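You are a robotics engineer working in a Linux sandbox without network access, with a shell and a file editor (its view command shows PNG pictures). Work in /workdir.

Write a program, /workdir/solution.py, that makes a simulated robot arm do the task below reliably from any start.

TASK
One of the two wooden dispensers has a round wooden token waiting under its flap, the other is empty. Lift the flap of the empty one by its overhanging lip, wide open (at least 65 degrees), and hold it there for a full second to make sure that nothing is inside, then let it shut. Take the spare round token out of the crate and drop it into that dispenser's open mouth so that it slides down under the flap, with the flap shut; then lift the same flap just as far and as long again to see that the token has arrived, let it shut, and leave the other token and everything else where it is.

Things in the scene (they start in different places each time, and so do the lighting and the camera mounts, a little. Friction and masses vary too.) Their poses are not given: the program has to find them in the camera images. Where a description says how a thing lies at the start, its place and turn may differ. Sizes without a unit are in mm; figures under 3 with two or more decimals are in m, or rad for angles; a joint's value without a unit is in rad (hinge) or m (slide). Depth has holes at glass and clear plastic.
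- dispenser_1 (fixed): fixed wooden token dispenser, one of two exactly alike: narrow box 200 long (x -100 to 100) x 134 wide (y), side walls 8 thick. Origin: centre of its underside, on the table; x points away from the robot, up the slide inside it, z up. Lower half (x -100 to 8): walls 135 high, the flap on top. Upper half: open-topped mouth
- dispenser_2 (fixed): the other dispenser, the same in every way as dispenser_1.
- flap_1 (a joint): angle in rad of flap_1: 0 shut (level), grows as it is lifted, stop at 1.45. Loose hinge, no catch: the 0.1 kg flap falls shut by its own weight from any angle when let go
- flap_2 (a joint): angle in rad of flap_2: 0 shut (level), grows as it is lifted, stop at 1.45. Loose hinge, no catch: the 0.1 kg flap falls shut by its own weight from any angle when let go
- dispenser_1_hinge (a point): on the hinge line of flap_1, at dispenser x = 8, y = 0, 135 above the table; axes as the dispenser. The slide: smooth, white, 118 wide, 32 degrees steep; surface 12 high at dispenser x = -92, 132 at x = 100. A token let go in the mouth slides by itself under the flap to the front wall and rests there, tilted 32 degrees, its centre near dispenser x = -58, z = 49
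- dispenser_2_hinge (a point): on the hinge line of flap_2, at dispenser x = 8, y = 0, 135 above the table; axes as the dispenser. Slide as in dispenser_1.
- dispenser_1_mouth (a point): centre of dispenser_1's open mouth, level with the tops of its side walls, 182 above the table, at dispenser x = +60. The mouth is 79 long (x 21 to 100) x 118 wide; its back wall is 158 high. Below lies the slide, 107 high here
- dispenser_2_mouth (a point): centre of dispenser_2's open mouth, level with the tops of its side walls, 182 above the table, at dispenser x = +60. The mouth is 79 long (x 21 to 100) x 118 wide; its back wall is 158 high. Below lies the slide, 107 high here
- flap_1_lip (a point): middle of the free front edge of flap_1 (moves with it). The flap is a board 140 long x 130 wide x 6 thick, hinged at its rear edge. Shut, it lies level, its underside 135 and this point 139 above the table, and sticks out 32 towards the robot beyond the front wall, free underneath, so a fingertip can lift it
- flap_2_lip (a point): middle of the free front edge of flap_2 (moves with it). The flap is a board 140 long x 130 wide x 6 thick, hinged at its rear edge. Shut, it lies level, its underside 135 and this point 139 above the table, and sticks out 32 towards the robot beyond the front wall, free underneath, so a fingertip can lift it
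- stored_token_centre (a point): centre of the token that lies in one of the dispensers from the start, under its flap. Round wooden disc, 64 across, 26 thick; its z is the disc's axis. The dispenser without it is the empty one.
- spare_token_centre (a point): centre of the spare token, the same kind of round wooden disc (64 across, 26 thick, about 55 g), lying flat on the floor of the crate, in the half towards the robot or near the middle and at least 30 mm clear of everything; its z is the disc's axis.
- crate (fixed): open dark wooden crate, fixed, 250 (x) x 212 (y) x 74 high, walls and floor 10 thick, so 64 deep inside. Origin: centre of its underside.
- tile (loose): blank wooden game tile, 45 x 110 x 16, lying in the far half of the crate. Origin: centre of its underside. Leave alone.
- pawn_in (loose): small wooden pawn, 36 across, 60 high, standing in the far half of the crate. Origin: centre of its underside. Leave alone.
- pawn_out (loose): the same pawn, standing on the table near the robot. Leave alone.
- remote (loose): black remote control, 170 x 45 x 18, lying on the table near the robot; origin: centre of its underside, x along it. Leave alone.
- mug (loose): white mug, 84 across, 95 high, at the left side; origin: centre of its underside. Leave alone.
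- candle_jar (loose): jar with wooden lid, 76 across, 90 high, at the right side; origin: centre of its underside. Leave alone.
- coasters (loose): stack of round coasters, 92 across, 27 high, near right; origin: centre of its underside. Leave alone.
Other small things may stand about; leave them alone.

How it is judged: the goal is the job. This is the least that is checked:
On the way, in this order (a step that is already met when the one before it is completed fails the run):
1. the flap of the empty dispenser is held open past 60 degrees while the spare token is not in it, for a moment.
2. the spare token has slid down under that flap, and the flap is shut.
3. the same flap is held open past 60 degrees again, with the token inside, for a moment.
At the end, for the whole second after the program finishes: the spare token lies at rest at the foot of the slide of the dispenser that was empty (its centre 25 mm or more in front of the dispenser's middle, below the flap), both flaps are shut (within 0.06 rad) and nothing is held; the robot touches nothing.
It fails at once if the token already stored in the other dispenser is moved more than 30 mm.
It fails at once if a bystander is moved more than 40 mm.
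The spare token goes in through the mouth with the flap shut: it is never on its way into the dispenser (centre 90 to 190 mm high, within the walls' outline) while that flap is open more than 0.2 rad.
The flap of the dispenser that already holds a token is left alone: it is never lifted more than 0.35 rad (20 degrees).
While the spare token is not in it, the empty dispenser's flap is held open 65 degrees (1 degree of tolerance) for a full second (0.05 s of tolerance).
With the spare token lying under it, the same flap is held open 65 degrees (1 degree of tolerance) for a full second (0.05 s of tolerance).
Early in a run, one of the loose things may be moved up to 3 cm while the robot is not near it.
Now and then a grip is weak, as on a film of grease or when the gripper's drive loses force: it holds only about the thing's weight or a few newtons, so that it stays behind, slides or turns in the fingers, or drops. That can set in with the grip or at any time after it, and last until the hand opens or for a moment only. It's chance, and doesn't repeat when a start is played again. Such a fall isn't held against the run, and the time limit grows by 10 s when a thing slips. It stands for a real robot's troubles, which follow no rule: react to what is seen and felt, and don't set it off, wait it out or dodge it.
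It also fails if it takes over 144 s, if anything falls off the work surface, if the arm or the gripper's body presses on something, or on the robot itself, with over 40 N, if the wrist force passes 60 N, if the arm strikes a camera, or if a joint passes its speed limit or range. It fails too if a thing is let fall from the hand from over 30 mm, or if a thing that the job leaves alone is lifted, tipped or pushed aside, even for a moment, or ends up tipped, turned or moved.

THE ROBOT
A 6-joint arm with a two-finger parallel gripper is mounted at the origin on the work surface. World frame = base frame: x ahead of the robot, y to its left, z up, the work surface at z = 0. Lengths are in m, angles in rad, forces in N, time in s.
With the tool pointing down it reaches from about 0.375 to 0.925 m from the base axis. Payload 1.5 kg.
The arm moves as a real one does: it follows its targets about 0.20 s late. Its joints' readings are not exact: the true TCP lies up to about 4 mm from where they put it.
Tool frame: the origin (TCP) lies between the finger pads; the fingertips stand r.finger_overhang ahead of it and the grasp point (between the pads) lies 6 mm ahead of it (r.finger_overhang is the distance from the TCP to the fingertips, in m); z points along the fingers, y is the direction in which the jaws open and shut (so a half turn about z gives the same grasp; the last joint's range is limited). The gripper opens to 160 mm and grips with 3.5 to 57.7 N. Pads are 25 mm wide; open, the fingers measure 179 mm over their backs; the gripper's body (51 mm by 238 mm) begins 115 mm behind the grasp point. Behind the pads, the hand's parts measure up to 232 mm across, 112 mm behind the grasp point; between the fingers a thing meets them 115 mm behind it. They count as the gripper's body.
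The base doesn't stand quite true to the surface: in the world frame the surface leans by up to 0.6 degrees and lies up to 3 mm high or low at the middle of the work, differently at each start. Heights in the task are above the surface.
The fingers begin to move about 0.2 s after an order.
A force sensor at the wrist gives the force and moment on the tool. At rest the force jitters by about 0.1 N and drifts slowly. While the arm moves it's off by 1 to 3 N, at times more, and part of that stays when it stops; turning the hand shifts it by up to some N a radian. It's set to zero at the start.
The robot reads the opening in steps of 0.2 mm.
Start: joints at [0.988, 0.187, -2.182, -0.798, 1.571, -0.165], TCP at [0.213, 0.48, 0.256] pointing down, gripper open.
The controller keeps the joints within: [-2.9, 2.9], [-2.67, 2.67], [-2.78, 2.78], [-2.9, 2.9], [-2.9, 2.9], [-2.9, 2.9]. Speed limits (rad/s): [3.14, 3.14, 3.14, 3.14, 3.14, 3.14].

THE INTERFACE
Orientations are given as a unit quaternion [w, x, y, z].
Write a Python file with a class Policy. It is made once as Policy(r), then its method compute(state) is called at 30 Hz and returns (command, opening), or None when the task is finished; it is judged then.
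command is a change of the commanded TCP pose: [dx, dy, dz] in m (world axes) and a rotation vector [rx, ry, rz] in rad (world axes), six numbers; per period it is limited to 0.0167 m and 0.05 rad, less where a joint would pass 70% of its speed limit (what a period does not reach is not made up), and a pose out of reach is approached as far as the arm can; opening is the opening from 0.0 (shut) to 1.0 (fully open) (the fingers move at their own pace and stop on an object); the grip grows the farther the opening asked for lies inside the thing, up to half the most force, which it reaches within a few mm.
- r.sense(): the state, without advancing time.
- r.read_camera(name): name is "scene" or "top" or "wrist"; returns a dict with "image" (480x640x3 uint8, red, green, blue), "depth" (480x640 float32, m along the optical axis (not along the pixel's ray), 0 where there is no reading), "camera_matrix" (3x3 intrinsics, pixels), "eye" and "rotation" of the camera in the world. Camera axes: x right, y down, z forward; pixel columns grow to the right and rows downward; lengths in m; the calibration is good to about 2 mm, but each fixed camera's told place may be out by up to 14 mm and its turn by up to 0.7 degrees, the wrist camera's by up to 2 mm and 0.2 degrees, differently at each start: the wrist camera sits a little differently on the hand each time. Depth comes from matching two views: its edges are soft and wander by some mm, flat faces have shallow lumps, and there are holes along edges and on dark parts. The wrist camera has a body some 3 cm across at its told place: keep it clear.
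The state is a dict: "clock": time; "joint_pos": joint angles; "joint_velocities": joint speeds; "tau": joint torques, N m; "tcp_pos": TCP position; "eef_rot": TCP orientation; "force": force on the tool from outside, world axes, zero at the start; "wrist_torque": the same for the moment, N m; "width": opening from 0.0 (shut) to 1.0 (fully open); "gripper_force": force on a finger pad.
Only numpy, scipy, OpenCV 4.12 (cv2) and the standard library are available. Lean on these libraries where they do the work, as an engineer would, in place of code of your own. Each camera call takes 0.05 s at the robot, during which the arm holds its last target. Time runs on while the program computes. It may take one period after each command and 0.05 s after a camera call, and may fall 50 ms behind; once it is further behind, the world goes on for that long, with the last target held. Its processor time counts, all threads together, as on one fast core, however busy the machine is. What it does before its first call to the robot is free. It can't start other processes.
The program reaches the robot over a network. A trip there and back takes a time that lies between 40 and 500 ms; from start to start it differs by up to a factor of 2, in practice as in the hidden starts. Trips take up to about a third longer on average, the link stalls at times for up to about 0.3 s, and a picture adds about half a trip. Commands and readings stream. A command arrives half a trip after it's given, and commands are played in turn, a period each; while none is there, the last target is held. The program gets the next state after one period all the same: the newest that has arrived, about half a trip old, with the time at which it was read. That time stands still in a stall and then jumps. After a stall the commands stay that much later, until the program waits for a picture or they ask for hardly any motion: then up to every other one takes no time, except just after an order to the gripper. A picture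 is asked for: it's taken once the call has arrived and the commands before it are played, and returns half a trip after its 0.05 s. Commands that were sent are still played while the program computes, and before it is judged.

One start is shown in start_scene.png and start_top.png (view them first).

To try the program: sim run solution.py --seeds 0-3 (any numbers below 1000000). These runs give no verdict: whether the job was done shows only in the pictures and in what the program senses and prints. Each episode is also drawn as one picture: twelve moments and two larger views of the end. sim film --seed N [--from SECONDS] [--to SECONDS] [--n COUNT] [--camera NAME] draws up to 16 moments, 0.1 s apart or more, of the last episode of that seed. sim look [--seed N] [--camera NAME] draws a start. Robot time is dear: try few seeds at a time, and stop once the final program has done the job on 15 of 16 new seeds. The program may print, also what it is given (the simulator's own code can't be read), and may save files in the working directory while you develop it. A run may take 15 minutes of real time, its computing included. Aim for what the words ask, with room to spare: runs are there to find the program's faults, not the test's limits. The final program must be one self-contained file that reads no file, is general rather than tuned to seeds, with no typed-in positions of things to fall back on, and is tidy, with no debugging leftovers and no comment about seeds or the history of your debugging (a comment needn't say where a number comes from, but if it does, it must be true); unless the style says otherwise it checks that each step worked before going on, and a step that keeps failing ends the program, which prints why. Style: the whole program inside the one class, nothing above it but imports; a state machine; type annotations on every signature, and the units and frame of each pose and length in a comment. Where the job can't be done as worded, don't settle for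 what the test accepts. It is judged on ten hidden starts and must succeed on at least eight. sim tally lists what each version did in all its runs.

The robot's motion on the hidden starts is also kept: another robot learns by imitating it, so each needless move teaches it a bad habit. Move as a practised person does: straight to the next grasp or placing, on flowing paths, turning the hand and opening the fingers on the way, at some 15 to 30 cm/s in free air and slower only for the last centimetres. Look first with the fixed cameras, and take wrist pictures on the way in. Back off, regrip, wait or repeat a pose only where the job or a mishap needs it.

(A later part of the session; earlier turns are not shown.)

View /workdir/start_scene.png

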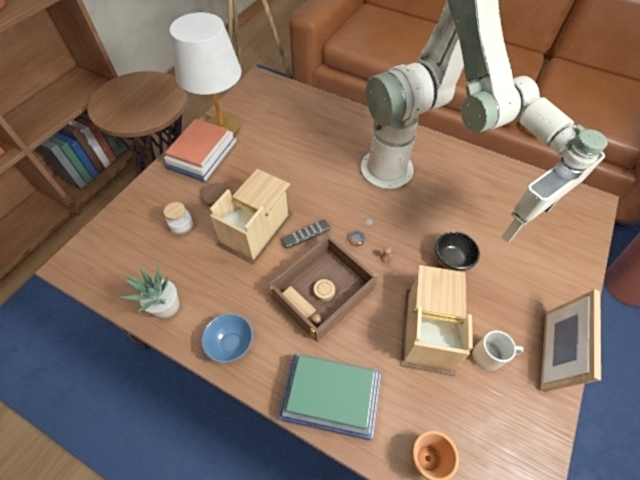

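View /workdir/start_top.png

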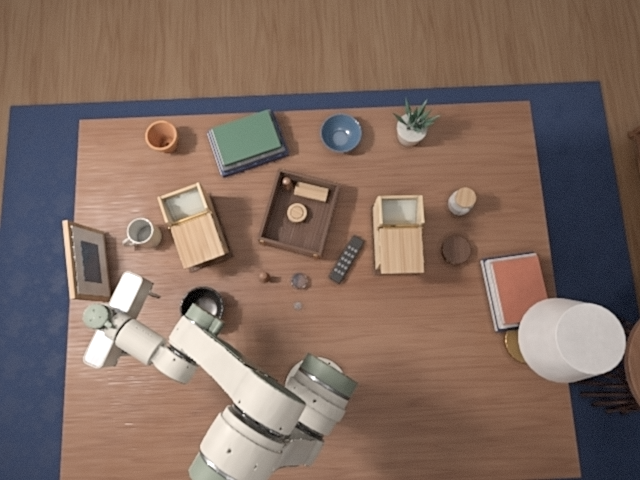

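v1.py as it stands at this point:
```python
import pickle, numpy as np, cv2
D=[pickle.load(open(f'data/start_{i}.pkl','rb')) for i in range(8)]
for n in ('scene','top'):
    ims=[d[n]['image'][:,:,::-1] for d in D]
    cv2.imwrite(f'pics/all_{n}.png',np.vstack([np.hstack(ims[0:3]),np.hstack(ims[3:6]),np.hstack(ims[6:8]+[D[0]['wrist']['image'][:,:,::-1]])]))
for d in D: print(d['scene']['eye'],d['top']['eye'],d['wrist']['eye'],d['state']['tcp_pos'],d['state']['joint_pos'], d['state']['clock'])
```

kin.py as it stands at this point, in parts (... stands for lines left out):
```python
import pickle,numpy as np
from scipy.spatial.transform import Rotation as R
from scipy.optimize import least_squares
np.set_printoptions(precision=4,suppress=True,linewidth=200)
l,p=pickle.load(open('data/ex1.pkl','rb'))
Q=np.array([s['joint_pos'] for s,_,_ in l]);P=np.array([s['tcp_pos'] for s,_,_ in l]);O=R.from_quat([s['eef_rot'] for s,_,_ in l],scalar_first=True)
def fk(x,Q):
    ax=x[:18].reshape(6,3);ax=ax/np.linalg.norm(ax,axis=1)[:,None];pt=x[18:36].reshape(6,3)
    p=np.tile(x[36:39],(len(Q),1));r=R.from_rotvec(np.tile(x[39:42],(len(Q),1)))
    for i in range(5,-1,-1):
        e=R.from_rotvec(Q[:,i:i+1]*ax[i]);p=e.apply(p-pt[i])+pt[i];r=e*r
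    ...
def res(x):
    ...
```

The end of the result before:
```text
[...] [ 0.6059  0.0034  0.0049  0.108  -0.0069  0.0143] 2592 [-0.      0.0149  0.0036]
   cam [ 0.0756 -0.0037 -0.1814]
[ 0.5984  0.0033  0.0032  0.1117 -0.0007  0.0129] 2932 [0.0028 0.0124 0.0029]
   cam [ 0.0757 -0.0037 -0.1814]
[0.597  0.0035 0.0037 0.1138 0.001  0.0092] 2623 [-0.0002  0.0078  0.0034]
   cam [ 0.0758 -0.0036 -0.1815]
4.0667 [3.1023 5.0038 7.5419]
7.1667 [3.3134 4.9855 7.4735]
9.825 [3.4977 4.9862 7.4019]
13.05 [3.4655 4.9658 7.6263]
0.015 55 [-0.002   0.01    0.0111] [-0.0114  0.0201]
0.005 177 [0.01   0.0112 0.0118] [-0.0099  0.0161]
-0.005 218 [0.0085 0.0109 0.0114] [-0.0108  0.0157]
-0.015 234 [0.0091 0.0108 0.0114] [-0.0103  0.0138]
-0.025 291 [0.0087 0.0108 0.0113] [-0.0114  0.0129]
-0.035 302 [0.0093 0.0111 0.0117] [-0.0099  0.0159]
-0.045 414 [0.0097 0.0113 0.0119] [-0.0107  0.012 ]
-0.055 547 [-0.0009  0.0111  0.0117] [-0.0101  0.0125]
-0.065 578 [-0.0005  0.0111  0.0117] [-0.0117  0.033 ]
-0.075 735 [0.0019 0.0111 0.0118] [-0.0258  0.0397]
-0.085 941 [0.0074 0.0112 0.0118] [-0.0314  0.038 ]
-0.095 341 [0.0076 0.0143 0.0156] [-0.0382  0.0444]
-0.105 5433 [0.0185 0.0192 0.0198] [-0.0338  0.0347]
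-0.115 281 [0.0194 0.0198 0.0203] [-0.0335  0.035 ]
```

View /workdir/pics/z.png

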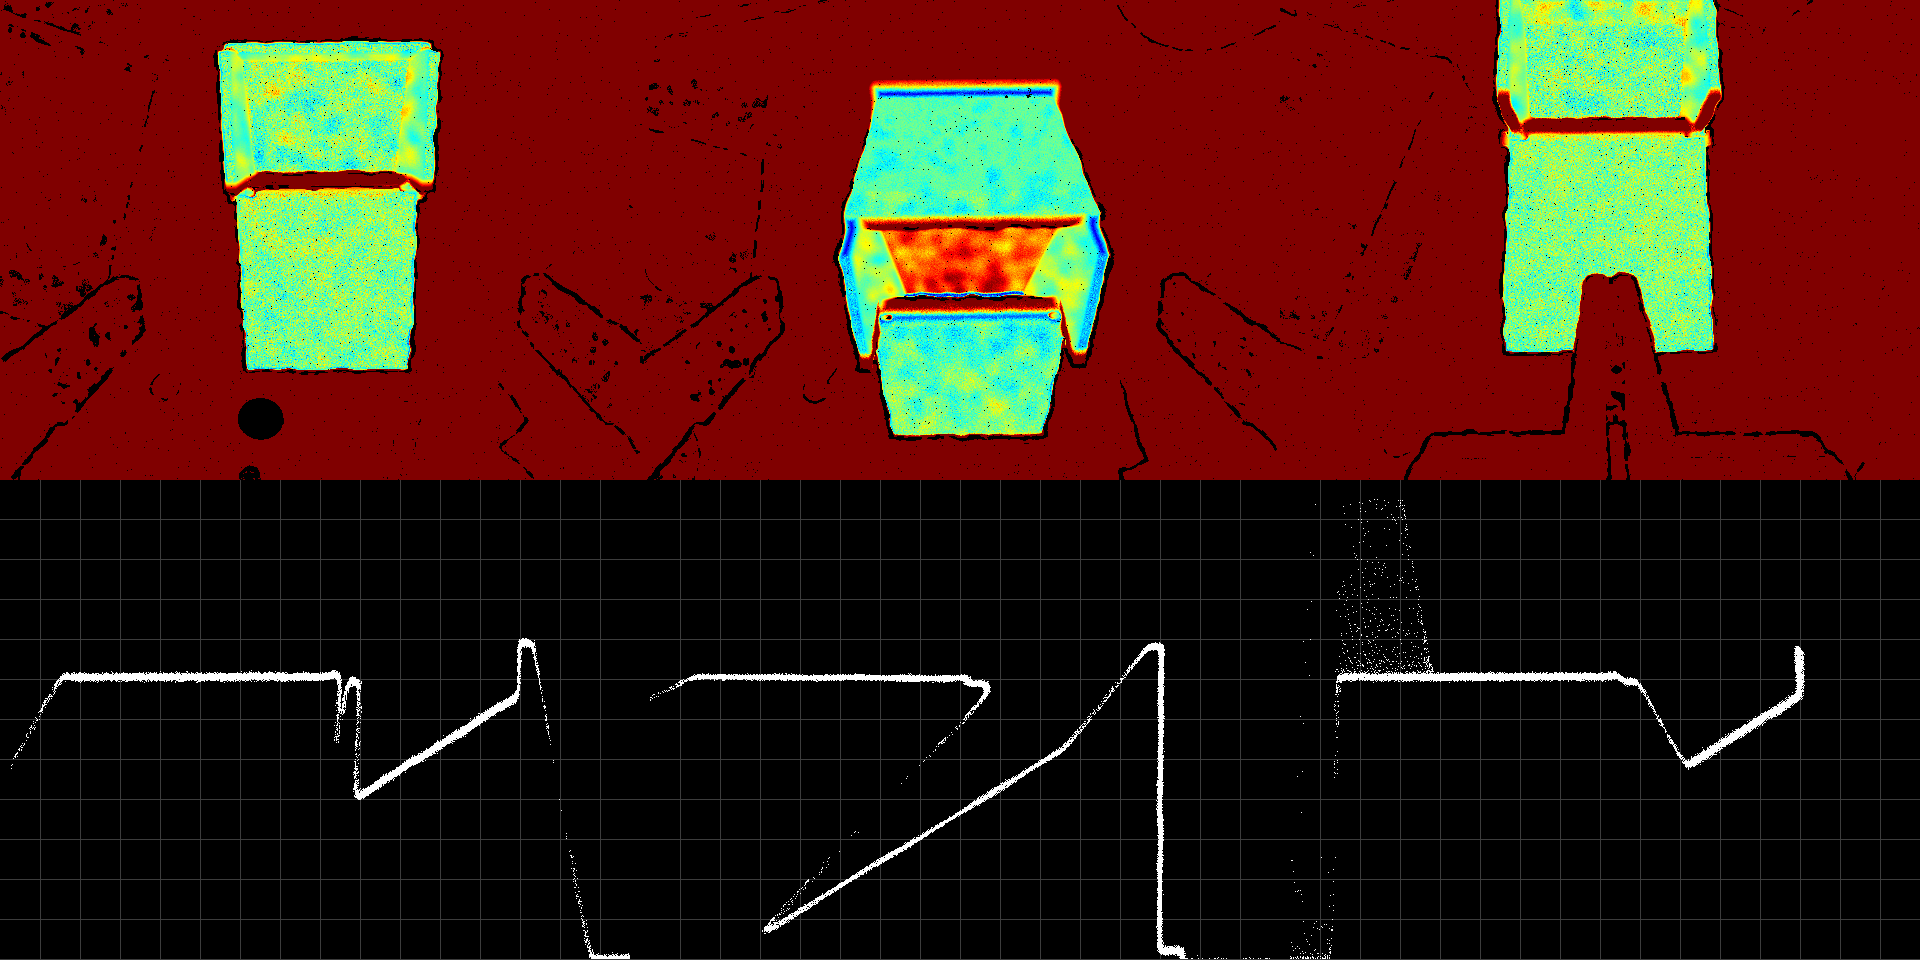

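```bash
cd /workdir; cat > solution.py <<'E'
from typing import Any, Generator

import cv2
import numpy as np
from scipy.ndimage import convolve1d
from scipy.spatial import cKDTree
from scipy.spatial.transform import Rotation


class Policy:
    """Checks the empty dispenser, refills it with the spare token and checks it again.

    States: survey -> peek -> lift -> fetch -> carry -> drop -> lift -> done, with
    `search` after a lost token. Each state is a generator that yields one command a
    period and returns the name of the next state.

    Lengths are in m, angles in rad. A `pose` is the TCP's [x, y, z, yaw, tilt, roll] in
    the world frame: with all angles zero the fingers point down and the wrist camera is
    on the +x side; a positive tilt swings the fingertips towards the camera's side.
    A `frame` is a 4x4 transform from a thing's own frame to the world frame.
    """

    Steps = Generator[np.ndarray, None, Any]
    Leg = tuple[np.ndarray, float]  # pose to go to, and the speed on the way there, m/s
    Cloud = tuple[np.ndarray, np.ndarray]  # points (m) and unit normals, world frame

    # Arm, m and rad: shoulder height, upper arm, forearm, side offset, wrist link, tool.
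    LINKS = (0.3396, 0.4204, 0.334, 0.0863, 0.2064, 0.2581)
    JOINT_RANGE = np.array([2.9, 2.67, 2.78, 2.9, 2.9, 2.9])
    FULL_OPENING = 0.160  # m
    CAMERA = np.array([0.076, 0.0, -0.181])  # m, tool frame

    # Motion.
    PERIOD = 1 / 30  # s
    FAST, MEDIUM, SLOW = 0.28, 0.14, 0.07  # m/s
    TURN_SPEED, JOINT_SPEED = 1.2, 1.7  # rad/s
    BLEND = 17  # periods over which a change of velocity is spread
    SETTLE = 6  # periods by which the arm trails its targets
    MARGIN = 0.025  # m kept around the hand in free air
    BUMP = 25.0  # N of change in the wrist force that means a collision
    TRIES = 3  # retries a step is given

    # Dispenser, m, dispenser frame.
    HINGE = np.array([0.008, 0.0, 0.135])
    FLAP_LENGTH, FLAP_HALF_WIDTH, FLAP_THICKNESS = 0.140, 0.065, 0.006
    SLIDE_POINT = np.array([0.060, 0.0, 0.107])  # on the slide, under the mouth's centre
    SLIDE_SLOPE = np.radians(32)
    SLIDE_NORMAL = np.array([-np.sin(SLIDE_SLOPE), 0.0, np.cos(SLIDE_SLOPE)])
    WALL_TOP = 0.182

    # Token, m.
    TOKEN_RADIUS, TOKEN_THICKNESS = 0.032, 0.026
    GRASP_OPENING, GRIP_OPENING, RELEASE_OPENING = 0.092, 0.046, 0.080

    # Lifting: the shut fingers slant in from the side, under a corner of the lip.
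    HOOK_TILT = np.radians(50)
    HOOK_DEPTH = 0.032  # m of finger beyond the flap's side edge
    HOOK_RADIUS = 0.121  # m from the hinge to where the flap rests on the finger
    LIFT_ANGLE, WIDE_OPEN, SHUT = np.radians(74), np.radians(68), np.radians(3)
    HOLD = 1.0  # s

    # Dropping: the token is let go nearly parallel to the slide and just above it.
    DROP_TILT = np.radians(18)
    DROP_GAP = 0.006  # m

    # Height map of the work surface: cell size and first cell (m, world frame), cells.
    CELL, MAP_ORIGIN, MAP_SHAPE = 0.005, np.array([0.15, -0.70]), (180, 280)

    def __init__(self, r: Any) -> None:
        cv2.setNumThreads(1)
        self.robot = r
        self.tip = float(r.finger_overhang)  # m from the TCP to the fingertips
        self.model, self.model_normals = self._dispenser_model()
        self.model_tree = cKDTree(np.hstack([self.model, 0.03 * self.model_normals]))
        self.state: dict[str, Any] = {}
        self.pose = np.zeros(6)  # the pose last commanded
        self.opening = self.FULL_OPENING  # m, as commanded
        self.dispensers: list[np.ndarray] = []  # frames
        self.measured: set[int] = set()  # dispensers whose frame is from the wrist camera
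        self.empty = 0  # index of the dispenser to refill
        self.clutter = np.zeros((0, 3))  # points on things, m, world frame
        self.obstacles = cKDTree(self.clutter)
        self.token = np.zeros(3)  # centre of the spare token's upper face, m, world frame
        self.lost_at = np.zeros(3)  # where the token left the hand, m, world frame
        self.delivered = False
        self.failures: dict[str, int] = {}
        self.states = {"survey": self._survey, "peek": self._peek, "lift": self._lift,
                       "fetch": self._fetch, "carry": self._carry, "drop": self._drop,
                       "search": self._search}
        self.phase = "survey"
        self.steps = self._survey()

    def compute(self, state: dict[str, Any]) -> tuple[np.ndarray, float] | None:
        self.state = state
        while self.phase in self.states:
            try:
                return next(self.steps), self.opening / self.FULL_OPENING
            except StopIteration as end:
                self.phase = end.value
                if self.phase in self.states:
                    self.steps = self.states[self.phase]()
            except RuntimeError as error:
                self._say(f"giving up in state '{self.phase}': {error}")
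                self.phase = "failed"
        return None

    # ------------------------------------------------------------------ states

    def _survey(self) -> Steps:
        """Find the dispensers, the crate and the token roughly, with the top camera."""
        points = self._levelled(self._points(self.robot.read_camera("top")))
        self._anchor()
        points = points[points[:, 2] < self.WALL_TOP + 0.025]
        heights = self._height_map(points)
        dispensers = self._match(heights, self._dispenser_profile, 2, 0.05)
        crates = self._match(heights, self._crate_profile, 1, 0.035)
        if len(dispensers) < 2 or not crates:
            yield np.zeros(6)
            return self._retry("survey", "the dispensers and the crate are not all in sight")
        self.dispensers = dispensers
        self.token = self._token_in_crate(heights, crates[0])
        self.clutter = points[points[:, 2] > 0.045][::2]
        self._update_obstacles()
        return "peek"

    def _peek(self) -> Steps:
        """Look down the slide of the nearer dispenser to learn which one is empty."""
        views = [self._peek_pose(frame) for frame in self.dispensers]
        index = int(np.argmin([np.linalg.norm(view[:3] - self.pose[:3])
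                               + (self._joint_room(view) < 0.1) for view in views]))
        yield from self._follow(self._route(views[index]))
        cloud = yield from self._look()
        if not self._measure_dispenser(index, cloud):
            return self._retry("peek", "the dispenser is not where the top camera saw it")
        content = self._content(self.dispensers[index], cloud)
        if content == "unseen":
            return self._retry("peek", "the foot of the slide cannot be seen")
        self.empty = index if content == "nothing" else 1 - index
        x, y = self.dispensers[self.empty][:2, 3]
        self._say(f"{content} seen down the slide: the empty one is at ({x:.2f}, {y:.2f})")
        return "lift"

    def _lift(self) -> Steps:
        """Lift the flap on the fingertips, hold it and look inside, then lower it."""
        self.opening = 0.0
        side = self._hook_side()
        if self.empty not in self.measured:
            view = self._pose_in(self.dispensers[self.empty], [-0.07, 0.07 * side, 0.25],
                                 -side * np.radians(50), np.radians(25))
            yield from self._follow(self._route(view))
            if not self._measure_dispenser(self.empty, (yield from self._look())):
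                return self._retry("lift", "the dispenser is not where it was expected")
        frame = self.dispensers[self.empty]
        under = np.radians(-7)
        clear = self._hook_pose(side, under, back=0.09)
        near = self._hook_pose(side, under, back=0.045)
        arc = [self._hook_pose(side, a) for a in np.linspace(under, self.LIFT_ANGLE, 12)]
        way_in = [(near, self.MEDIUM), (arc[0], self.SLOW), (arc[1], self.SLOW)]
        way_up = [(pose, self.MEDIUM) for pose in arc[2:]]
        if not (yield from self._follow(self._route(clear) + way_in + way_up)):
            yield from self._follow([(clear, self.SLOW)])
            self.measured.discard(self.empty)
            return self._retry("lift", "the fingers struck something at the lip")

        cloud = yield from self._look()
        since = self.state["clock"] - self.SETTLE * self.PERIOD
        angle, content = self._flap_angle(frame, cloud), self._content(frame, cloud)
        while angle > self.WIDE_OPEN and self.state["clock"] < since + self.HOLD:
            yield np.zeros(6)
        self._say(f"flap held at {np.degrees(angle):.0f} degrees, {content} inside")

        way_out = ([(pose, self.MEDIUM) for pose in arc[-2:1:-1]]
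                   + [(arc[1], self.SLOW), (arc[0], self.SLOW), (clear, self.MEDIUM)])
        as_expected = content == ("token" if self.delivered else "nothing")
        if angle > self.WIDE_OPEN and as_expected and not self.delivered:
            view = self._token_view(clear)
            self.opening = 0.0
            yield from self._follow(way_out + self._route(view, clear),
                                    opening=(len(way_out), self.GRASP_OPENING))
            return "fetch"
        yield from self._follow(way_out)
        if not angle > self.WIDE_OPEN or content == "unseen":
            self.measured.discard(self.empty)
            return self._retry("lift", "the flap was not seen wide open")
        if not as_expected:
            raise RuntimeError(f"{content} under the flap, contrary to what was expected")
        if not self._flap_angle(frame, (yield from self._look())) < self.SHUT:
            raise RuntimeError("the flap has not fallen shut")
        self._say("done: the token has arrived and the flap is shut")
        return "done"

    def _fetch(self) -> Steps:
        """From above the token: measure it, go down and grip it."""
        cloud = yield from self._look()
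        disc = self._find_disc(cloud, self.token, 0.07)
        if disc is None:
            self.lost_at = self.pose[:3].copy()
            return self._retry("search", "the token is not where it was expected")
        self.token, normal = disc
        points = self._off_hand(cloud)[0][::2]
        offset = points - self.token
        height = offset @ normal
        beside = np.linalg.norm(offset - np.outer(height, normal), axis=1) > 0.042
        around = points[beside & (height > 0.008 - self.TOKEN_THICKNESS)]
        grasp = self._grasp_pose(normal, cKDTree(np.vstack([around, self._walls()])), self.pose)
        legs = [(self._backed(grasp, 0.075), self.FAST * 0.7),
                (self._backed(grasp, 0.025), self.MEDIUM), (grasp, self.SLOW)]
        if (yield from self._follow(legs)):
            self.opening = self.GRIP_OPENING
            deadline = self.state["clock"] + 2.0
            while not self._gripping() and self.state["clock"] < deadline:
                yield np.zeros(6)
            if self._gripping():
                return "carry"
        yield from self._open(self.GRASP_OPENING)
        yield from self._follow([(self._backed(grasp, 0.12), self.MEDIUM)])
        return self._retry("fetch", "the fingers did not close on the token")

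    def _carry(self) -> Steps:
        """Take the token up and over to the front of the mouth."""
        raised = self._backed(self.pose, 0.03)
        above = raised + [0, 0, max(0.0, 0.125 - raised[2]), 0, 0, 0]
        legs = [(raised, self.MEDIUM), (above, self.FAST)]
        legs += self._route(self._mouth_view(), above, carrying=True)
        if not (yield from self._follow(legs, carrying=True)):
            return self._retry("search", "the token slipped out of the fingers")
        return "drop"

    def _drop(self) -> Steps:
        """Measure the token in the hand and the mouth, lower it onto the slide, let go."""
        cloud = yield from self._look()
        if not self._holding():
            self.lost_at = self.pose[:3].copy()
            return self._retry("search", "the token slipped out of the fingers")
        disc = self._find_disc(cloud, self.pose[:3], 0.05)
        if disc is None or not self._measure_dispenser(self.empty, cloud):
            yield np.zeros(6)
            return self._retry("drop", "the token in the hand or the mouth cannot be made out")
        frame = self.dispensers[self.empty]
        if not self._flap_angle(frame, cloud) < self.SHUT:
            yield np.zeros(6)
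            return self._retry("drop", "the flap has not fallen shut")
        release = self._release_pose(*disc)
        forward = np.r_[frame[:3, 0], 0, 0, 0]
        up = np.array([0, 0, 1.0, 0, 0, 0])
        over = release + 0.065 * up - 0.008 * forward
        legs = [(over, self.MEDIUM), (release + 0.03 * up - 0.002 * forward, self.MEDIUM),
                (release, self.SLOW)]
        if (yield from self._follow(legs, carrying=True)):
            yield from self._open(self.RELEASE_OPENING)
        elif self._holding():
            yield from self._follow([(over, self.SLOW), (self._mouth_view(), self.MEDIUM)])
            return self._retry("drop", "the token struck the rim of the mouth")
        else:
            yield from self._follow([(over, self.MEDIUM)])
            return self._retry("search", "the token slipped out of the fingers")

        view = self._mouth_view()
        yield from self._follow([(over, self.FAST * 0.7), (view, self.FAST)], opening=(1, 0.0))
        cloud = yield from self._look()
        if self._mouth_blocked(frame, cloud):
            self.lost_at = release[:3]
            return self._retry("search", "the token has not slid out of the mouth")
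        self._say("token let go and gone down the slide")
        self.delivered = True
        return "lift"

    def _search(self) -> Steps:
        """Look for a lost token: where it fell, down the slide, then over the table."""
        self.opening = self.GRASP_OPENING
        frame = self.dispensers[self.empty]
        height = float(np.clip(self.lost_at[2] + 0.10, 0.16, 0.32))
        places = [(self.lost_at, height), (None, 0.0), (self.token, 0.38)]
        places += [(f[:3, 3] - 0.1 * f[:3, 0], 0.38) for f in self.dispensers]
        for place, height in places:
            if place is None:
                view = self._peek_pose(frame)
            else:
                view = np.r_[place[:2], height, self.pose[3], 0.0, 0.0]
            yield from self._follow(self._route(view))
            cloud = yield from self._look()
            disc = self._find_disc(cloud, view[:3], 0.7)
            if disc is not None:
                self.token = disc[0]
                if np.linalg.norm(self.token - view[:3]) > 0.16:
                    yield from self._follow(self._route(self._token_view(self.pose)))
                return "fetch"
            if place is None and self._content(frame, cloud) == "token":
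                self._say("the token has fallen into the mouth and slid down")
                self.delivered = True
                return "lift"
        raise RuntimeError("the token cannot be found lying on its face")

    def _retry(self, state: str, why: str) -> str:
        """Count a failure and name the state that deals with it, or give up."""
        self.failures[why] = self.failures.get(why, 0) + 1
        if self.failures[why] > self.TRIES:
            raise RuntimeError(why)
        self._say(f"{why}; going to '{state}'")
        return state

    def _say(self, text: str) -> None:
        print(f"[{self.state['clock']:5.1f} s] {text}")

    # ------------------------------------------------------------------ poses

    def _pose_in(self, frame: np.ndarray, point: Any, yaw: float, tilt: float) -> np.ndarray:
        """The pose with the TCP at `point` (m) and turned by `yaw`, both in `frame`."""
        heading = np.arctan2(frame[1, 0], frame[0, 0])
        return np.r_[frame[:3, :3] @ point + frame[:3, 3], heading + yaw, tilt, 0.0]

    def _peek_pose(self, frame: np.ndarray) -> np.ndarray:
        """Puts the camera behind the mouth, looking 45 degrees down under the hinge."""
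        return self._pose_in(frame, [0.130, 0.0, 0.230], 0.0, np.radians(-20))

    def _mouth_view(self) -> np.ndarray:
        """Above the flap, where the camera sees the mouth past a held token."""
        return self._pose_in(self.dispensers[self.empty], [-0.01, 0.0, 0.235], 0.0, self.DROP_TILT)

    def _hook_pose(self, side: int, angle: float, back: float = 0.0) -> np.ndarray:
        """The pose in which the flap rests on the fingers at `angle`, the hand being on
        the dispenser's +y or -y `side`; drawn `back` (m) along the fingers."""
        sin, cos = np.sin(self.HOOK_TILT), np.cos(self.HOOK_TILT)
        along, upper = np.array([0, -side * sin, -cos]), np.array([0, -side * cos, sin])
        contact = self.HINGE + [-self.HOOK_RADIUS * np.cos(angle), side * self.FLAP_HALF_WIDTH,
                                self.HOOK_RADIUS * np.sin(angle)]
        # The flap touches the fingers' upper edge on the hinge's side.
        centre = contact - 0.012 * upper - [0.010, 0, 0]
        point = centre + (self.HOOK_DEPTH - self.tip - back) * along
        return self._pose_in(self.dispensers[self.empty], point, -side * np.pi / 2, self.HOOK_TILT)

    def _hook_side(self) -> int:
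        """The side of the lip with room for hand and arm and with the shorter way."""
        costs = []
        for side in (1, -1):
            poses = np.array([self._hook_pose(side, np.radians(-7), back)
                              for back in (0.09, 0.045, 0.0)])
            hand = self._hand_points(poses, 0.0)
            outside = side * self._into(self.dispensers[self.empty], hand)[:, 1] > 0.10
            room = min(self.obstacles.query(hand[outside])[0].min(), self.MARGIN)
            reach = min(self._joint_room(poses), 0.15)
            way = (np.linalg.norm(poses[0, :3] - self.pose[:3])
                   + np.linalg.norm(poses[0, :3] - self.token) * (not self.delivered))
            costs.append(way - 100 * room - 20 * reach)
        return 1 if costs[0] <= costs[1] else -1

    def _grasp_pose(self, normal: np.ndarray, obstacles: cKDTree, start: np.ndarray) -> np.ndarray:
        """The grasp of the token with most room around the hand and least turning."""
        lean = np.cross([0, 0, 1.0], normal)
        sine = np.linalg.norm(lean)
        lean = lean / max(sine, 1e-9) * min(np.arcsin(sine), 0.6) * (sine > 0.1)
        heading = np.arctan2(self.dispensers[self.empty][1, 0], self.dispensers[self.empty][0, 0])
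        best, least = None, np.inf
        for yaw in start[3] + np.radians(np.arange(-120, 121, 10)):
            turn = Rotation.from_rotvec(lean) * Rotation.from_euler("z", yaw)
            # The fingertips stop 5 mm above the token's lower face.
            point = self.token + turn.apply([0, 0, self.tip + 0.005 - self.TOKEN_THICKNESS])
            pose = np.r_[point, turn.as_euler("ZYX") * [1, -1, 1]]
            if abs(yaw) > 2.6 or self._joint_room(pose) < 0.03:
                continue
            hand = self._hand_points(np.array([pose, self._backed(pose, 0.03)]), self.GRASP_OPENING)
            room = obstacles.query(hand, distance_upper_bound=0.03)[0]
            on_body = np.linalg.norm(hand - point, axis=1) > 0.095
            room = min(room[~on_body].min(), room[on_body].min() / 2, 0.014)
            cost = 1.2 * abs(yaw - start[3]) + abs(yaw - heading) - 600 * room
            if cost < least:
                best, least = pose, cost
        if best is None:
            raise RuntimeError("the token is out of reach")
        return best

    def _token_view(self, start: np.ndarray) -> np.ndarray:
        """Straight above the token, with the hand already turned for the grasp."""
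        beside = np.linalg.norm(self.clutter[:, :2] - self.token[:2], axis=1) > 0.05
        around = cKDTree(np.vstack([self.clutter[beside], self._walls()]))
        return self._backed(self._grasp_pose(np.array([0, 0, 1.0]), around, start), 0.13)

    def _release_pose(self, face: np.ndarray, normal: np.ndarray) -> np.ndarray:
        """The pose that holds the token just above the slide, given the centre (m) and
        the normal of its upper face, world frame, as it now sits in the hand."""
        frame = self.dispensers[self.empty]
        to_tool = self._rotation(self.pose).inv()
        centre = to_tool.apply(face - normal * self.TOKEN_THICKNESS / 2 - self.pose[:3])
        axis = to_tool.apply(normal)
        tilt = np.clip(self.DROP_TILT - np.arctan2(-axis[0], -axis[2]), -0.4, 0.6)
        pose = self._pose_in(frame, np.zeros(3), 0.0, tilt)
        turn = self._rotation(pose)
        cos = min(abs(turn.apply(axis) @ frame[:3, :3] @ self.SLIDE_NORMAL), 1.0)
        height = self.TOKEN_RADIUS * np.sqrt(1 - cos**2) + self.TOKEN_THICKNESS / 2 * cos
        place = self.SLIDE_POINT + [0, 0, (height + self.DROP_GAP) / np.cos(self.SLIDE_SLOPE)]
        pose[:3] += frame[:3, :3] @ place - turn.apply(centre)
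        return pose

    def _backed(self, pose: np.ndarray, distance: float) -> np.ndarray:
        """`pose` drawn back along the fingers by `distance` (m)."""
        return pose + np.r_[self._rotation(pose).apply([0, 0, -distance]), 0, 0, 0]

    @staticmethod
    def _rotation(poses: np.ndarray) -> Rotation:
        """Tool frame to world frame, for one pose or many."""
        return Rotation.from_euler("ZYX", poses[..., 3:] * [1, -1, 1] + [0, 0, np.pi])

    @staticmethod
    def _into(frame: np.ndarray, points: np.ndarray) -> np.ndarray:
        """World points (m) in `frame`."""
        return (points - frame[:3, 3]) @ frame[:3, :3]

    # ------------------------------------------------------------------ motion

    def _joints(self, poses: np.ndarray) -> np.ndarray:
        """Joint angles (rad) for poses, elbow up; the elbow is straight if out of reach."""
        shoulder, upper, fore, offset, link, tool = self.LINKS
        poses = np.atleast_2d(poses)
        turn = self._rotation(poses)
        x, y, z = (poses[:, :3] - turn.apply([0, 0, tool])).T
        radius = np.sqrt(np.maximum(x**2 + y**2 - offset**2, 1e-6))
        base = np.arctan2(y, x) - np.arctan2(offset, radius)
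        at_zero = Rotation.from_matrix([[0, -1, 0], [0, 0, -1], [1, 0, 0]])
        wrist = Rotation.from_euler("z", -base[:, None]) * turn * at_zero.inv()
        pitch, bend, spin = wrist.as_euler("YZY").T
        out, up = radius - link * np.sin(pitch), z - shoulder - link * np.cos(pitch)
        elbow = np.arccos(np.clip((out**2 + up**2 - upper**2 - fore**2) / (2 * upper * fore), -1, 1))
        lean = np.arctan2(out, up) - np.arctan2(fore * np.sin(elbow), upper + fore * np.cos(elbow))
        return np.column_stack([base, lean, -elbow, pitch - lean - elbow, bend, -spin])

    def _joint_room(self, poses: np.ndarray) -> float:
        """Least distance (rad) from a joint limit or a singular posture over the poses."""
        joints = self._joints(poses)
        return float(min((self.JOINT_RANGE - abs(joints)).min(),
                         -joints[:, 2].max() - 0.2, joints[:, 4].min() - 0.2))

    def _hand_points(self, poses: np.ndarray, opening: float, carrying: bool = False) -> np.ndarray:
        """Points (m, world frame) that outline fingers, body and camera at the poses."""
        half = opening / 2
        points = [[x, y, z] for x in (-0.0125, 0.0125) for y in (-half - 0.011, half + 0.011)
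                  for z in np.linspace(self.tip, -0.09, 6)]
        points += [[x, y, z] for x in (-0.026, 0.026) for y in np.linspace(-0.119, 0.119, 9)
                   for z in (-0.106, -0.15)]
        points += [self.CAMERA + step for step in ([0.015, 0, 0], [0, 0, 0.015])]
        if carrying:
            points += [[self.TOKEN_RADIUS * np.cos(a), self.TOKEN_RADIUS * np.sin(a), self.tip + 0.005]
                       for a in np.arange(8) * np.pi / 4]
        turned = np.array(points) @ self._rotation(poses).as_matrix().transpose(0, 2, 1)
        return (turned + poses[:, None, :3]).reshape(-1, 3)

    def _walls(self) -> np.ndarray:
        """Points (m, world frame) on both dispensers."""
        model = self.model[self.model[:, 2] > 0.01][::3]
        return np.vstack([model @ frame[:3, :3].T + frame[:3, 3] for frame in self.dispensers])

    def _update_obstacles(self) -> None:
        for frame in self.dispensers:
            x, y, _ = self._into(frame, self.clutter).T
            self.clutter = self.clutter[(abs(x + 0.012) > 0.145) | (abs(y) > 0.085)]
        self.obstacles = cKDTree(np.vstack([self.clutter, self._walls()]))

    def _route(self, goal: np.ndarray, start: np.ndarray | None = None,
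               carrying: bool = False) -> list[Leg]:
        """The flattest arch from `start` (default: here) to `goal` that clears everything."""
        start = self.pose if start is None else start
        opening = max(self.state["width"] * self.FULL_OPENING, self.opening)
        ends = np.array([start, goal])

        def room(poses: np.ndarray) -> float:
            points = self._hand_points(poses, opening, carrying)
            return float(self.obstacles.query(points, distance_upper_bound=self.MARGIN)[0]
                         .clip(max=self.MARGIN).min())

        needed = room(ends) - 0.002
        t = np.linspace(0, 1, 25)[1:, None]
        best, most = None, -np.inf
        arches = [(0.0, 1 / 3)] + [(top, inset) for top in (0.20, 0.235, 0.27, 0.32)
                                   for inset in (1 / 3, 0.15, 0.0)]
        for top, inset in arches:
            # A cubic Bezier curve whose inner control points are raised to crest near `top`.
            inner = start + np.array([[inset], [1 - inset]]) * (goal - start)
            inner[:, 2] = np.maximum(inner[:, 2], (4 * top - ends[:, 2].mean()) / 3)
            poses = ((1 - t)**3 * start + 3 * (1 - t)**2 * t * inner[0]
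                     + 3 * (1 - t) * t**2 * inner[1] + t**3 * goal)
            score = room(poses) - (self._joint_room(poses) < 0.0)
            if score > most:
                best, most = poses, score
            if score >= needed:
                break
        if most < 0.004:
            raise RuntimeError("there is no clear way to the next pose")
        return [(pose, self.FAST) for pose in best]

    def _follow(self, legs: list[Leg], carrying: bool = False,
                opening: tuple[int, float] | None = None) -> Steps:
        """Run through the legs in one blended motion; False if a bump or a slip ended it.

        `opening` orders the fingers to a width (m) once so many legs are behind.
        """
        poses = np.array([self.pose] + [pose for pose, _ in legs])
        moves = np.diff(poses, axis=0)
        durations = np.max([np.linalg.norm(moves[:, :3], axis=1) / [speed for _, speed in legs],
                            np.linalg.norm(moves[:, 3:], axis=1) / self.TURN_SPEED,
                            abs(np.diff(self._joints(poses), axis=0)).max(axis=1) / self.JOINT_SPEED],
                           axis=0)
        arrivals = np.r_[0, np.cumsum(durations + 1e-6)]
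        lead = (self.BLEND // 2) * self.PERIOD
        times = np.arange(-lead, arrivals[-1] + lead + self.PERIOD, self.PERIOD)
        window = np.hanning(self.BLEND + 2)[1:-1]
        path = np.column_stack([np.interp(times, arrivals, column) for column in poses.T])
        path = convolve1d(path, window / window.sum(), axis=0, mode="nearest")

        force = self.state["force"]
        for index, pose in enumerate(path):
            if opening is not None and times[index] >= arrivals[opening[0]]:
                self.opening = opening[1]
            yield self._command(pose)
            if np.linalg.norm(self.state["force"] - force) > self.BUMP:
                for earlier in path[max(index - 30, 0):index][::-1]:
                    yield self._command(earlier)
                return False
            if carrying and not self._holding():
                self.lost_at = self.state["tcp_pos"].copy()
                for ahead in index + np.cumsum(np.linspace(0.9, 0.1, 8)):
                    yield self._command(np.array([np.interp(ahead, np.arange(len(path)), column)
                                                  for column in path.T]))
                return False
        return True

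    def _command(self, pose: np.ndarray) -> np.ndarray:
        """The step from the pose last commanded to `pose`: m and rotation vector, world axes."""
        turn = self._rotation(pose) * self._rotation(self.pose).inv()
        step = np.r_[pose[:3] - self.pose[:3], turn.as_rotvec()]
        self.pose = pose.copy()
        return step

    def _anchor(self) -> None:
        """With the arm at rest, take the pose it reports as the pose last commanded."""
        self.state = self.robot.sense()
        turn = Rotation.from_quat(self.state["eef_rot"], scalar_first=True)
        angles = (turn * Rotation.from_euler("x", np.pi)).as_euler("ZYX") * [1, -1, 1]
        self.pose = np.r_[self.state["tcp_pos"], angles]

    def _open(self, width: float) -> Steps:
        """Open the fingers to `width` (m) and wait until they are clear of the token."""
        self.opening = width
        deadline = self.state["clock"] + 2.0
        while self.state["width"] * self.FULL_OPENING < 2 * self.TOKEN_RADIUS + 0.004:
            if self.state["clock"] > deadline:
                raise RuntimeError("the fingers do not open")
            yield np.zeros(6)

    def _holding(self) -> bool:
        return self.state["width"] * self.FULL_OPENING > self.GRIP_OPENING + 0.006

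    def _gripping(self) -> bool:
        width = self.state["width"] * self.FULL_OPENING
        return abs(width - 2 * self.TOKEN_RADIUS) < 0.005 and self.state["gripper_force"] > 3.0

    # ------------------------------------------------------------------ top camera

    @staticmethod
    def _points(shot: dict[str, Any]) -> np.ndarray:
        """Every pixel as a point (m, world frame), NaN where there is no depth."""
        depth = np.where(shot["depth"] > 0, shot["depth"], np.nan)
        (fx, _, cx), (_, fy, cy), _ = shot["camera_matrix"]
        row, column = np.ogrid[:depth.shape[0], :depth.shape[1]]
        points = np.dstack([(column - cx) / fx * depth, (row - cy) / fy * depth, depth])
        turn = Rotation.from_quat(shot["rotation"], scalar_first=True).as_matrix()
        return (points.reshape(-1, 3) @ turn.T + shot["eye"]).reshape(points.shape)

    def _levelled(self, points: np.ndarray) -> np.ndarray:
        """The points over the height map, with z as the height (m) above the table."""
        points = points.reshape(-1, 3)
        cells = (points[:, :2] - self.MAP_ORIGIN) / self.CELL
        points = points[np.all((cells > 0) & (cells < np.subtract(self.MAP_SHAPE, 1)), axis=1)]
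        table = points[abs(points[:, 2]) < 0.05][::10]
        basis = np.column_stack([table[:, :2], np.ones(len(table))])
        plane = np.array([0, 0, np.median(table[:, 2])])
        for band in (0.02, 0.01, 0.006, 0.005):
            near = abs(table[:, 2] - basis @ plane) < band
            plane = np.linalg.lstsq(basis[near], table[near, 2], rcond=None)[0]
        points[:, 2] -= points[:, :2] @ plane[:2] + plane[2]
        return points

    def _height_map(self, points: np.ndarray) -> np.ndarray:
        """Height (m) of the highest point in each cell, zero where there is none."""
        heights = np.zeros(self.MAP_SHAPE, np.float32)
        cells = np.round((points[:, :2] - self.MAP_ORIGIN) / self.CELL).astype(int)
        np.maximum.at(heights, tuple(cells.T), points[:, 2].astype(np.float32))
        return cv2.medianBlur(heights, 3)

    def _dispenser_profile(self, x: np.ndarray, y: np.ndarray) -> tuple[np.ndarray, np.ndarray]:
        """Height (m) of a dispenser over points (m) of its frame, and their weights."""
        slide = self.SLIDE_POINT[2] + (x - self.SLIDE_POINT[0]) * np.tan(self.SLIDE_SLOPE)
        height = np.where(x < 0.02, 0.141, np.where((abs(y) > 0.057) | (x > 0.098), 0.16, slide))
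        inside = (abs(x + 0.012) < 0.120) & (abs(y) < 0.067)
        return height * inside, 1.0 * ((abs(x + 0.012) < 0.138) & (abs(y) < 0.082))

    @staticmethod
    def _crate_profile(x: np.ndarray, y: np.ndarray) -> tuple[np.ndarray, np.ndarray]:
        """Height (m) of the crate over points (m) of its frame, and their weights."""
        inset = np.minimum(0.125 - abs(x), 0.106 - abs(y))
        rim = (inset > 0) & (inset < 0.010)
        return np.where(rim, 0.065, 0.015), 5.0 * rim + (inset > 0.022)

    def _match(self, heights: np.ndarray, profile: Any, count: int, limit: float) -> list[np.ndarray]:
        """Frames of up to `count` things that fit `profile` within `limit` (m, rms)."""
        half = 33
        x, y = np.mgrid[-half:half + 1, -half:half + 1] * self.CELL
        yaws = np.radians(np.arange(-70, 71, 5))
        errors = []
        for yaw in yaws:
            height, weight = profile(x * np.cos(yaw) + y * np.sin(yaw), y * np.cos(yaw) - x * np.sin(yaw))
            mask = np.sqrt(weight / weight.sum()).astype(np.float32)
            errors.append(cv2.matchTemplate(heights, height.astype(np.float32), cv2.TM_SQDIFF, mask=mask))
        errors = np.array(errors)
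        frames = []
        while len(frames) < count and errors.min() < limit**2:
            k, i, j = np.unravel_index(errors.argmin(), errors.shape)
            frame = np.eye(4)
            frame[:3, :3] = Rotation.from_euler("z", yaws[k]).as_matrix()
            frame[:2, 3] = self.MAP_ORIGIN + (np.array([i, j]) + half) * self.CELL
            frames.append(frame)
            errors[:, max(i - 22, 0):i + 23, max(j - 22, 0):j + 23] = np.inf
        return frames

    def _token_in_crate(self, heights: np.ndarray, crate: np.ndarray) -> np.ndarray:
        """Centre (m, world frame) of the upper face of the disc that lies free in the crate."""
        radius = np.hypot(*np.mgrid[-11:12, -11:12]) * self.CELL
        disc, ring = radius < 0.026, (radius > 0.038) & (radius < 0.054)
        mask = np.sqrt(disc / disc.sum() + ring / ring.sum()).astype(np.float32)
        template = (0.010 + self.TOKEN_THICKNESS * disc).astype(np.float32)
        errors = cv2.matchTemplate(heights, template, cv2.TM_SQDIFF, mask=mask)
        places = self.MAP_ORIGIN + (np.indices(errors.shape).reshape(2, -1).T + 11) * self.CELL
        places = np.column_stack([places, np.full(len(places), template.max())])
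        x, y, _ = self._into(crate, places).T
        inside = (x > -0.075) & (x < 0.045) & (abs(y) < 0.055)
        return places[inside][errors.ravel()[inside].argmin()]

    # ------------------------------------------------------------------ wrist camera

    def _look(self) -> Steps:
        """Let the arm arrive and return the wrist camera's half-size Cloud.

        Normals are NaN where the surface is missing or seen too nearly edge-on.
        """
        for _ in range(self.SETTLE):
            yield np.zeros(6)
        shot = self.robot.read_camera("wrist")
        self._anchor()
        depth = cv2.medianBlur(shot["depth"], 3)[::2, ::2]
        points = self._points({**shot, "depth": depth, "camera_matrix": shot["camera_matrix"] / 2})
        normals = np.cross(cv2.Sobel(points, -1, 0, 1), cv2.Sobel(points, -1, 1, 0))
        normals /= np.linalg.norm(normals, axis=2, keepdims=True) + 1e-12
        to_eye = shot["eye"] - points
        facing = np.sum(normals * to_eye, axis=2) / np.linalg.norm(to_eye, axis=2)
        normals[~(facing > 0.25)] = np.nan
        return points, normals

    def _off_hand(self, cloud: Cloud) -> Cloud:
        """The cloud as flat lists, without holes and without the hand's own points."""
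        points, normals = cloud[0].reshape(-1, 3), cloud[1].reshape(-1, 3)
        x, y, z = ((points - self.pose[:3]) @ self._rotation(self.pose).as_matrix()).T
        half = self.state["width"] * self.FULL_OPENING / 2
        fingers = (abs(x) < 0.022) & (abs(y) < half + 0.02) & (z < self.tip + 0.008)
        keep = (z > -0.07) & ~fingers
        return points[keep], normals[keep]

    def _dispenser_model(self) -> tuple[np.ndarray, np.ndarray]:
        """Points (m) and normals, dispenser frame, on a shut dispenser and the table round it."""
        faces = [((-0.132, 0.008), (-0.065, 0.065), 0.141, (0, 0, 1)),  # flap
                 (-0.100, (-0.067, 0.067), (0.012, 0.130), (-1, 0, 0)),  # front wall
                 (0.108, (-0.067, 0.067), (0.012, 0.158), (1, 0, 0)),  # back wall, outside
                 (0.100, (-0.059, 0.059), (0.134, 0.158), (-1, 0, 0))]  # back wall, inside
        for s in (1, -1):
            faces += [((-0.100, 0.021), 0.067 * s, (0.012, 0.135), (0, s, 0)),  # side walls
                      ((0.021, 0.100), 0.067 * s, (0.012, self.WALL_TOP), (0, s, 0)),
                      ((0.021, 0.100), 0.059 * s, (0.110, self.WALL_TOP), (0, -s, 0)),
                      ((-0.2, 0.2), sorted((0.09 * s, 0.14 * s)), 0.0, (0, 0, 1)),  # table
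                      (sorted((0.13 * s, 0.2 * s)), (-0.09, 0.09), 0.0, (0, 0, 1))]
        faces.append(((-0.02, 0.100), (-0.059, 0.059), 0.0, self.SLIDE_NORMAL))
        points, normals = [], []
        for *spans, normal in faces:
            axes = [np.linspace(*span, round(np.ptp(span) / 0.005) + 1) if np.ndim(span) else [span]
                    for span in spans]
            points.append(np.stack(np.meshgrid(*axes), axis=-1).reshape(-1, 3))
            normals.append(np.tile(normal, (len(points[-1]), 1)))
        slide = points[-1]
        slide[:, 2] = self.SLIDE_POINT[2] + (slide[:, 0] - self.SLIDE_POINT[0]) * np.tan(self.SLIDE_SLOPE)
        return np.vstack(points), np.vstack(normals)

    def _measure_dispenser(self, index: int, cloud: Cloud) -> bool:
        """Refine a dispenser's frame by point-to-plane ICP; False if the model does not fit."""
        frame = self.dispensers[index].copy()
        points, normals = self._off_hand(cloud)
        near = np.all(abs(self._into(frame, points)) < [0.22, 0.16, 0.21], axis=1)
        near = np.flatnonzero(near & np.isfinite(normals[:, 0]))
        near = np.random.default_rng(0).permutation(near)[:4000]
        for reach, count in [(0.04, 1000), (0.03, 1000), (0.02, 1000), (0.012, 1000),
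                             (0.009, 4000), (0.009, 4000), (0.009, 4000)]:
            local = self._into(frame, points[near[:count]])
            gap, match = self.model_tree.query(
                np.hstack([local, 0.03 * normals[near[:count]] @ frame[:3, :3]]),
                distance_upper_bound=reach + 0.003)
            local, match = local[np.isfinite(gap)], match[np.isfinite(gap)]
            normal = self.model_normals[match]
            error = np.sum((local - self.model[match]) * normal, axis=1)
            weight = 1 / np.hypot(1, error / (reach / 5))
            rows = np.hstack([normal, np.cross(local, normal)]) * weight[:, None]
            step = np.linalg.solve(rows.T @ rows + np.diag([0.5] * 3 + [0.05] * 3), rows.T @ (error * weight))
            frame[:3, 3] += frame[:3, :3] @ step[:3]
            frame[:3, :3] = frame[:3, :3] @ Rotation.from_rotvec(step[3:]).as_matrix()
        support = np.sum(normal[abs(error) < 0.002] ** 2, axis=0)
        shift = frame[:3, 3] - self.dispensers[index][:3, 3]
        if support.min() < 25 or np.linalg.norm(shift) > 0.06 or frame[2, 2] < np.cos(0.05):
            return False
        if not self.measured and not self.failures:
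            # The top camera's error is much the same for everything it has placed.
            self.dispensers[1 - index][:3, 3] += shift
            self.token = self.token + shift
            self.clutter = self.clutter + shift
        self.dispensers[index] = frame
        self.measured.add(index)
        self._update_obstacles()
        return True

    def _content(self, frame: np.ndarray, cloud: Cloud) -> str:
        """What lies at the foot of the slide: "token", "nothing" or "unseen"."""
        points, normals = self._off_hand(cloud)
        local = self._into(frame, points)
        height = (local - self.SLIDE_POINT) @ self.SLIDE_NORMAL
        foot = (local[:, 0] > -0.085) & (local[:, 0] < -0.015) & (abs(local[:, 1]) < 0.052)
        raised = foot & (height > 0.008) & (height < 0.032) & np.isfinite(normals[:, 0])
        bare = foot & (abs(height) < 0.005) & (local[:, 0] < -0.04) & (abs(local[:, 1]) < 0.025)
        if raised.sum() > 60:
            return "token"
        return "nothing" if bare.sum() > 30 else "unseen"

    def _mouth_blocked(self, frame: np.ndarray, cloud: Cloud) -> bool:
        points, normals = self._off_hand(cloud)
        local = self._into(frame, points[np.isfinite(normals[:, 0])])
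        height = (local - self.SLIDE_POINT) @ self.SLIDE_NORMAL
        mouth = (abs(local[:, 0] - 0.060) < 0.032) & (abs(local[:, 1]) < 0.05)
        return np.sum(mouth & (height > 0.012)) > 150

    def _flap_angle(self, frame: np.ndarray, cloud: Cloud) -> float:
        """The flap's angle (rad), NaN if too little of it is in sight."""
        points, normals = self._off_hand(cloud)
        x, y, z = (self._into(frame, points[np.isfinite(normals[:, 0])]) - self.HINGE).T
        radius = np.hypot(x, z)
        board = (abs(y) < self.FLAP_HALF_WIDTH) & (radius > 0.04) & (radius < self.FLAP_LENGTH + 0.005)
        board &= (z > 0) & (x < 0.005)
        if board.sum() < 100:
            return float("nan")
        return float(np.median(np.arctan2(z, -x)[board] - self.FLAP_THICKNESS / radius[board]))

    def _find_disc(self, cloud: Cloud, near: np.ndarray, reach: float) -> tuple[np.ndarray, np.ndarray] | None:
        """Centre (m) and normal, world frame, of the token's face within `reach` (m) of `near`."""
        points, normals = cloud
        smooth = cv2.blur(np.nan_to_num(normals), (5, 5))
        smooth /= np.linalg.norm(smooth, axis=2, keepdims=True) + 1e-9
        flat = np.linalg.norm(cv2.blur(smooth, (3, 3)), axis=2) > 0.995
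        flat &= np.isfinite(normals[..., 0])
        count, labels, stats, _ = cv2.connectedComponentsWithStats(flat.astype(np.uint8), connectivity=4)
        best, least = None, reach
        for label in np.flatnonzero((stats[:, 4] > 100) & (stats[:, 4] < 8000)):
            patch = points[labels == label]
            centre = patch.mean(axis=0)
            if label == 0 or np.linalg.norm(centre - near) > reach + 0.02:
                continue
            spread, axes = np.linalg.eigh(np.cov(patch.T))
            if not 0.006**2 < spread[2] < 0.019**2:
                continue
            normal = axes[:, 0] * np.sign(axes[:, 0] @ smooth[labels == label].mean(axis=0))
            offset = points - centre
            height = offset @ normal
            level = (abs(height) < 0.003) & (np.linalg.norm(offset, axis=2) < 0.06)
            level &= ~(normals @ normal < 0.5)
            level = cv2.morphologyEx(level.astype(np.uint8), cv2.MORPH_OPEN, np.ones((3, 3)))
            _, regions = cv2.connectedComponents(level, connectivity=4)
            face = regions == np.bincount(regions[labels == label]).argmax()
            outline = offset[face & (level > 0)] @ axes[:, 1:]
            if len(outline) < 100:
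                continue
            hull = cv2.convexHull(outline.astype(np.float32) * 1000)
            moments = cv2.moments(hull)
            radius = np.sqrt(moments["m00"] / np.pi) / 1000
            roundness = radius * 1000 / cv2.minEnclosingCircle(hull)[1]
            middle = centre + axes[:, 1:] @ [moments["m10"], moments["m01"]] / moments["m00"] / 1000
            ring = abs(np.linalg.norm((points - middle) @ axes[:, 1:], axis=2) - 0.05) < 0.008
            stands_proud = np.mean(height[ring] < -0.012) > 0.5 if ring.any() else True
            distance = np.linalg.norm(middle - near)
            if abs(radius - self.TOKEN_RADIUS + 0.001) < 0.004 and roundness > 0.85 and stands_proud and distance < least:
                best, least = (middle, normal), distance
        return best
E
cat > off.py <<'E'
import pickle,numpy as np,time,cv2
from solution import Policy
np.set_printoptions(precision=4,suppress=True,linewidth=200)
class Fake:
    finger_overhang=.017
    def read_camera(s,n): return s.shots[n]
    def sense(s): return s.st
def run(g):
    try:
        while True: next(g)
    except StopIteration as e: return e.value
def desc(f): return np.r_[f[:3,3],np.arctan2(f[1,0],f[0,0]),f[2,0],f[2,1]]
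def look(p,c):
    p.robot.shots={'wrist':c};p.robot.st=c['st'];return run(p._look())
def start(d):
    r=Fake();r.shots=d;r.st=d['state'];p=Policy(r);p.state=r.st;t=time.process_time();n=run(p._survey());p.t=time.process_time()-t;return p
if __name__=='__main__':
  for i in range(8):
    p=start(pickle.load(open(f'data/start_{i}.pkl','rb')))
    print(i,round(p.t,2),[desc(f)[[0,1,3]] for f in p.dispensers],p.token,len(p.clutter))
    for e in (0,1):
        p.empty=e
        print('    peek',round(p._joint_room(p._peek_pose(p.dispensers[e])),2),'side',p._hook_side(),[round(p._joint_room(np.array([p._hook_pose(s,a,b) for a,b in ((-.12,.09),(-.12,0),(1.3,0))])),2) for s in (1,-1)])
  l,pics=pickle.load(open('data/ex1.pkl','rb'))
  for c in pics[:5]:
    p=start(pickle.load(open(f'data/start_0.pkl','rb')))
    t=time.process_time();cl=look(p,c);t1=time.process_time();i=int(np.argmin([abs(f[1,3]) for f in p.dispensers]));ok=p._measure_dispenser(i,cl);t2=time.process_time()
    d=p._find_disc(cl,p.token,.1);t3=time.process_time()
    print(ok,desc(p.dispensers[i]),p._content(p.dispensers[i],cl),p._flap_angle(p.dispensers[i],cl),p._mouth_blocked(p.dispensers[i],cl),d,np.diff([t,t1,t2,t3]),p._joints(p.pose)-c['st']['joint_pos'])
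  w=np.array([(s['clock'],s['width']) for s,_,_ in l]);k=(w[:,1]<.99)&(w[:,1]>.01);print(w[k][::4].T)
E
python3 off.py
```

```text
0 0.54 [array([ 0.485 , -0.295 , -0.6109]), array([ 0.615 , -0.005 ,  0.0873])] [0.545 0.245 0.036] 5049
    peek 1.02 side -1 [0.55, 0.37]
    peek 0.79 side 1 [0.5, 0.31]
1 0.52 [array([ 0.625 , -0.025 , -0.2618]), array([ 0.525 ,  0.185 , -0.1745])] [ 0.575 -0.32   0.036] 4796
    peek 0.75 side -1 [0.48, 0.46]
    peek 1.16 side 1 [0.23, -0.02]
2 0.52 [array([ 0.56  ,  0.085 , -0.1745]), array([ 0.61  ,  0.27  , -0.1745])] [ 0.525 -0.225  0.036] 4439
    peek 1.06 side -1 [0.36, 0.2]
    peek 0.66 side 1 [0.22, 0.19]
3 0.53 [array([ 0.545 , -0.02  ,  0.3491]), array([ 0.54 , -0.255,  0.   ])] [0.535 0.3   0.036] 4413
    peek 1.17 side 1 [0.09, 0.09]
    peek 0.97 side -1 [0.16, 0.1]
4 0.53 [array([ 0.575 , -0.005 , -0.1745]), array([ 0.605 , -0.22  , -0.1745])] [0.505 0.26  0.036] 4914
    peek 0.99 side 1 [0.49, 0.4]
    peek 0.63 side -1 [0.5, 0.28]
5 0.53 [array([ 0.555 ,  0.08  , -0.0873]), array([0.49  , 0.325 , 0.1745])] [ 0.545 -0.275  0.036] 4713
    peek 1.06 side -1 [0.43, 0.3]
    peek 0.99 side 1 [0.31, 0.16]
6 0.53 [array([0.605 , 0.05  , 0.1745]), array([ 0.565, -0.355,  0.   ])] [0.575 0.3   0.036] 4878
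    peek 0.83 side 1 [0.48, 0.31]
    peek 0.66 side 1 [0.27, 0.07]
7 0.52 [array([0.55, 0.25, 0.  ]), array([ 0.52  , -0.325 , -0.2618])] [ 0.515 -0.045  0.036] 4989
    peek 0.92 side -1 [0.3, 0.19]
    peek 0.84 side 1 [0.33, 0.18]
True [0.5973 0.0033 0.0027 0.1206 0.0014 0.0131] unseen 0.0023605414882619732 False (array([0.5271, 0.2468, 0.042 ]), array([ 0.0035, -0.0068,  1.    ])) [0.0145 0.0416 0.0367] [[ 0.0001  0.0001  0.0001  0.     -0.      0.0001]]
True [0.5973 0.0025 0.0035 0.1107 0.0005 0.0145] nothing 0.0029070664179400574 False None [0.0119 0.0447 0.0239] [[ 0.      0.0001  0.0001 -0.      0.      0.    ]]
True [0.5974 0.0028 0.0038 0.1085 0.     0.0158] nothing 0.002872168121547697 False (array([0.5294, 0.2465, 0.0441]), array([-0.0011,  0.0027,  1.    ])) [0.0126 0.0406 0.04  ] [[ 0.      0.0001  0.     -0.0001  0.      0.    ]]
True [0.5986 0.0033 0.0031 0.1136 0.0034 0.0132] unseen 0.0015737713647724916 False (array([0.5289, 0.2471, 0.042 ]), array([-0.0001, -0.0153,  0.9999])) [0.0114 0.0401 0.0242] [[ 0.0001  0.0001  0.0001 -0.0001  0.      0.0001]]
True [0.5972 0.0035 0.0035 0.1134 0.0021 0.0089] unseen 0.0032425002065427783 False (array([0.5267, 0.2452, 0.0419]), array([ 0.0047, -0.0099,  0.9999])) [0.014  0.0418 0.0383] [[ 0.0001 -0.0002  0.0004  0.0006 -0.      0.0001]]
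[[10.5833 10.7917 10.9    11.0417 11.175  11.325  11.4583 11.5667 11.725  11.8583 11.95   12.125  13.0833 13.2167 13.3083 13.475  13.6083 13.725  13.8667 14.0167 14.1333]
 [ 0.9652  0.7171  0.5794  0.5038  0.5008  0.4992  0.4992  0.4992  0.4992  0.4992  0.4992  0.4992  0.4992  0.4992  0.4992  0.4992  0.4992  0.4992  0.3828  0.1952  0.0484]]
```

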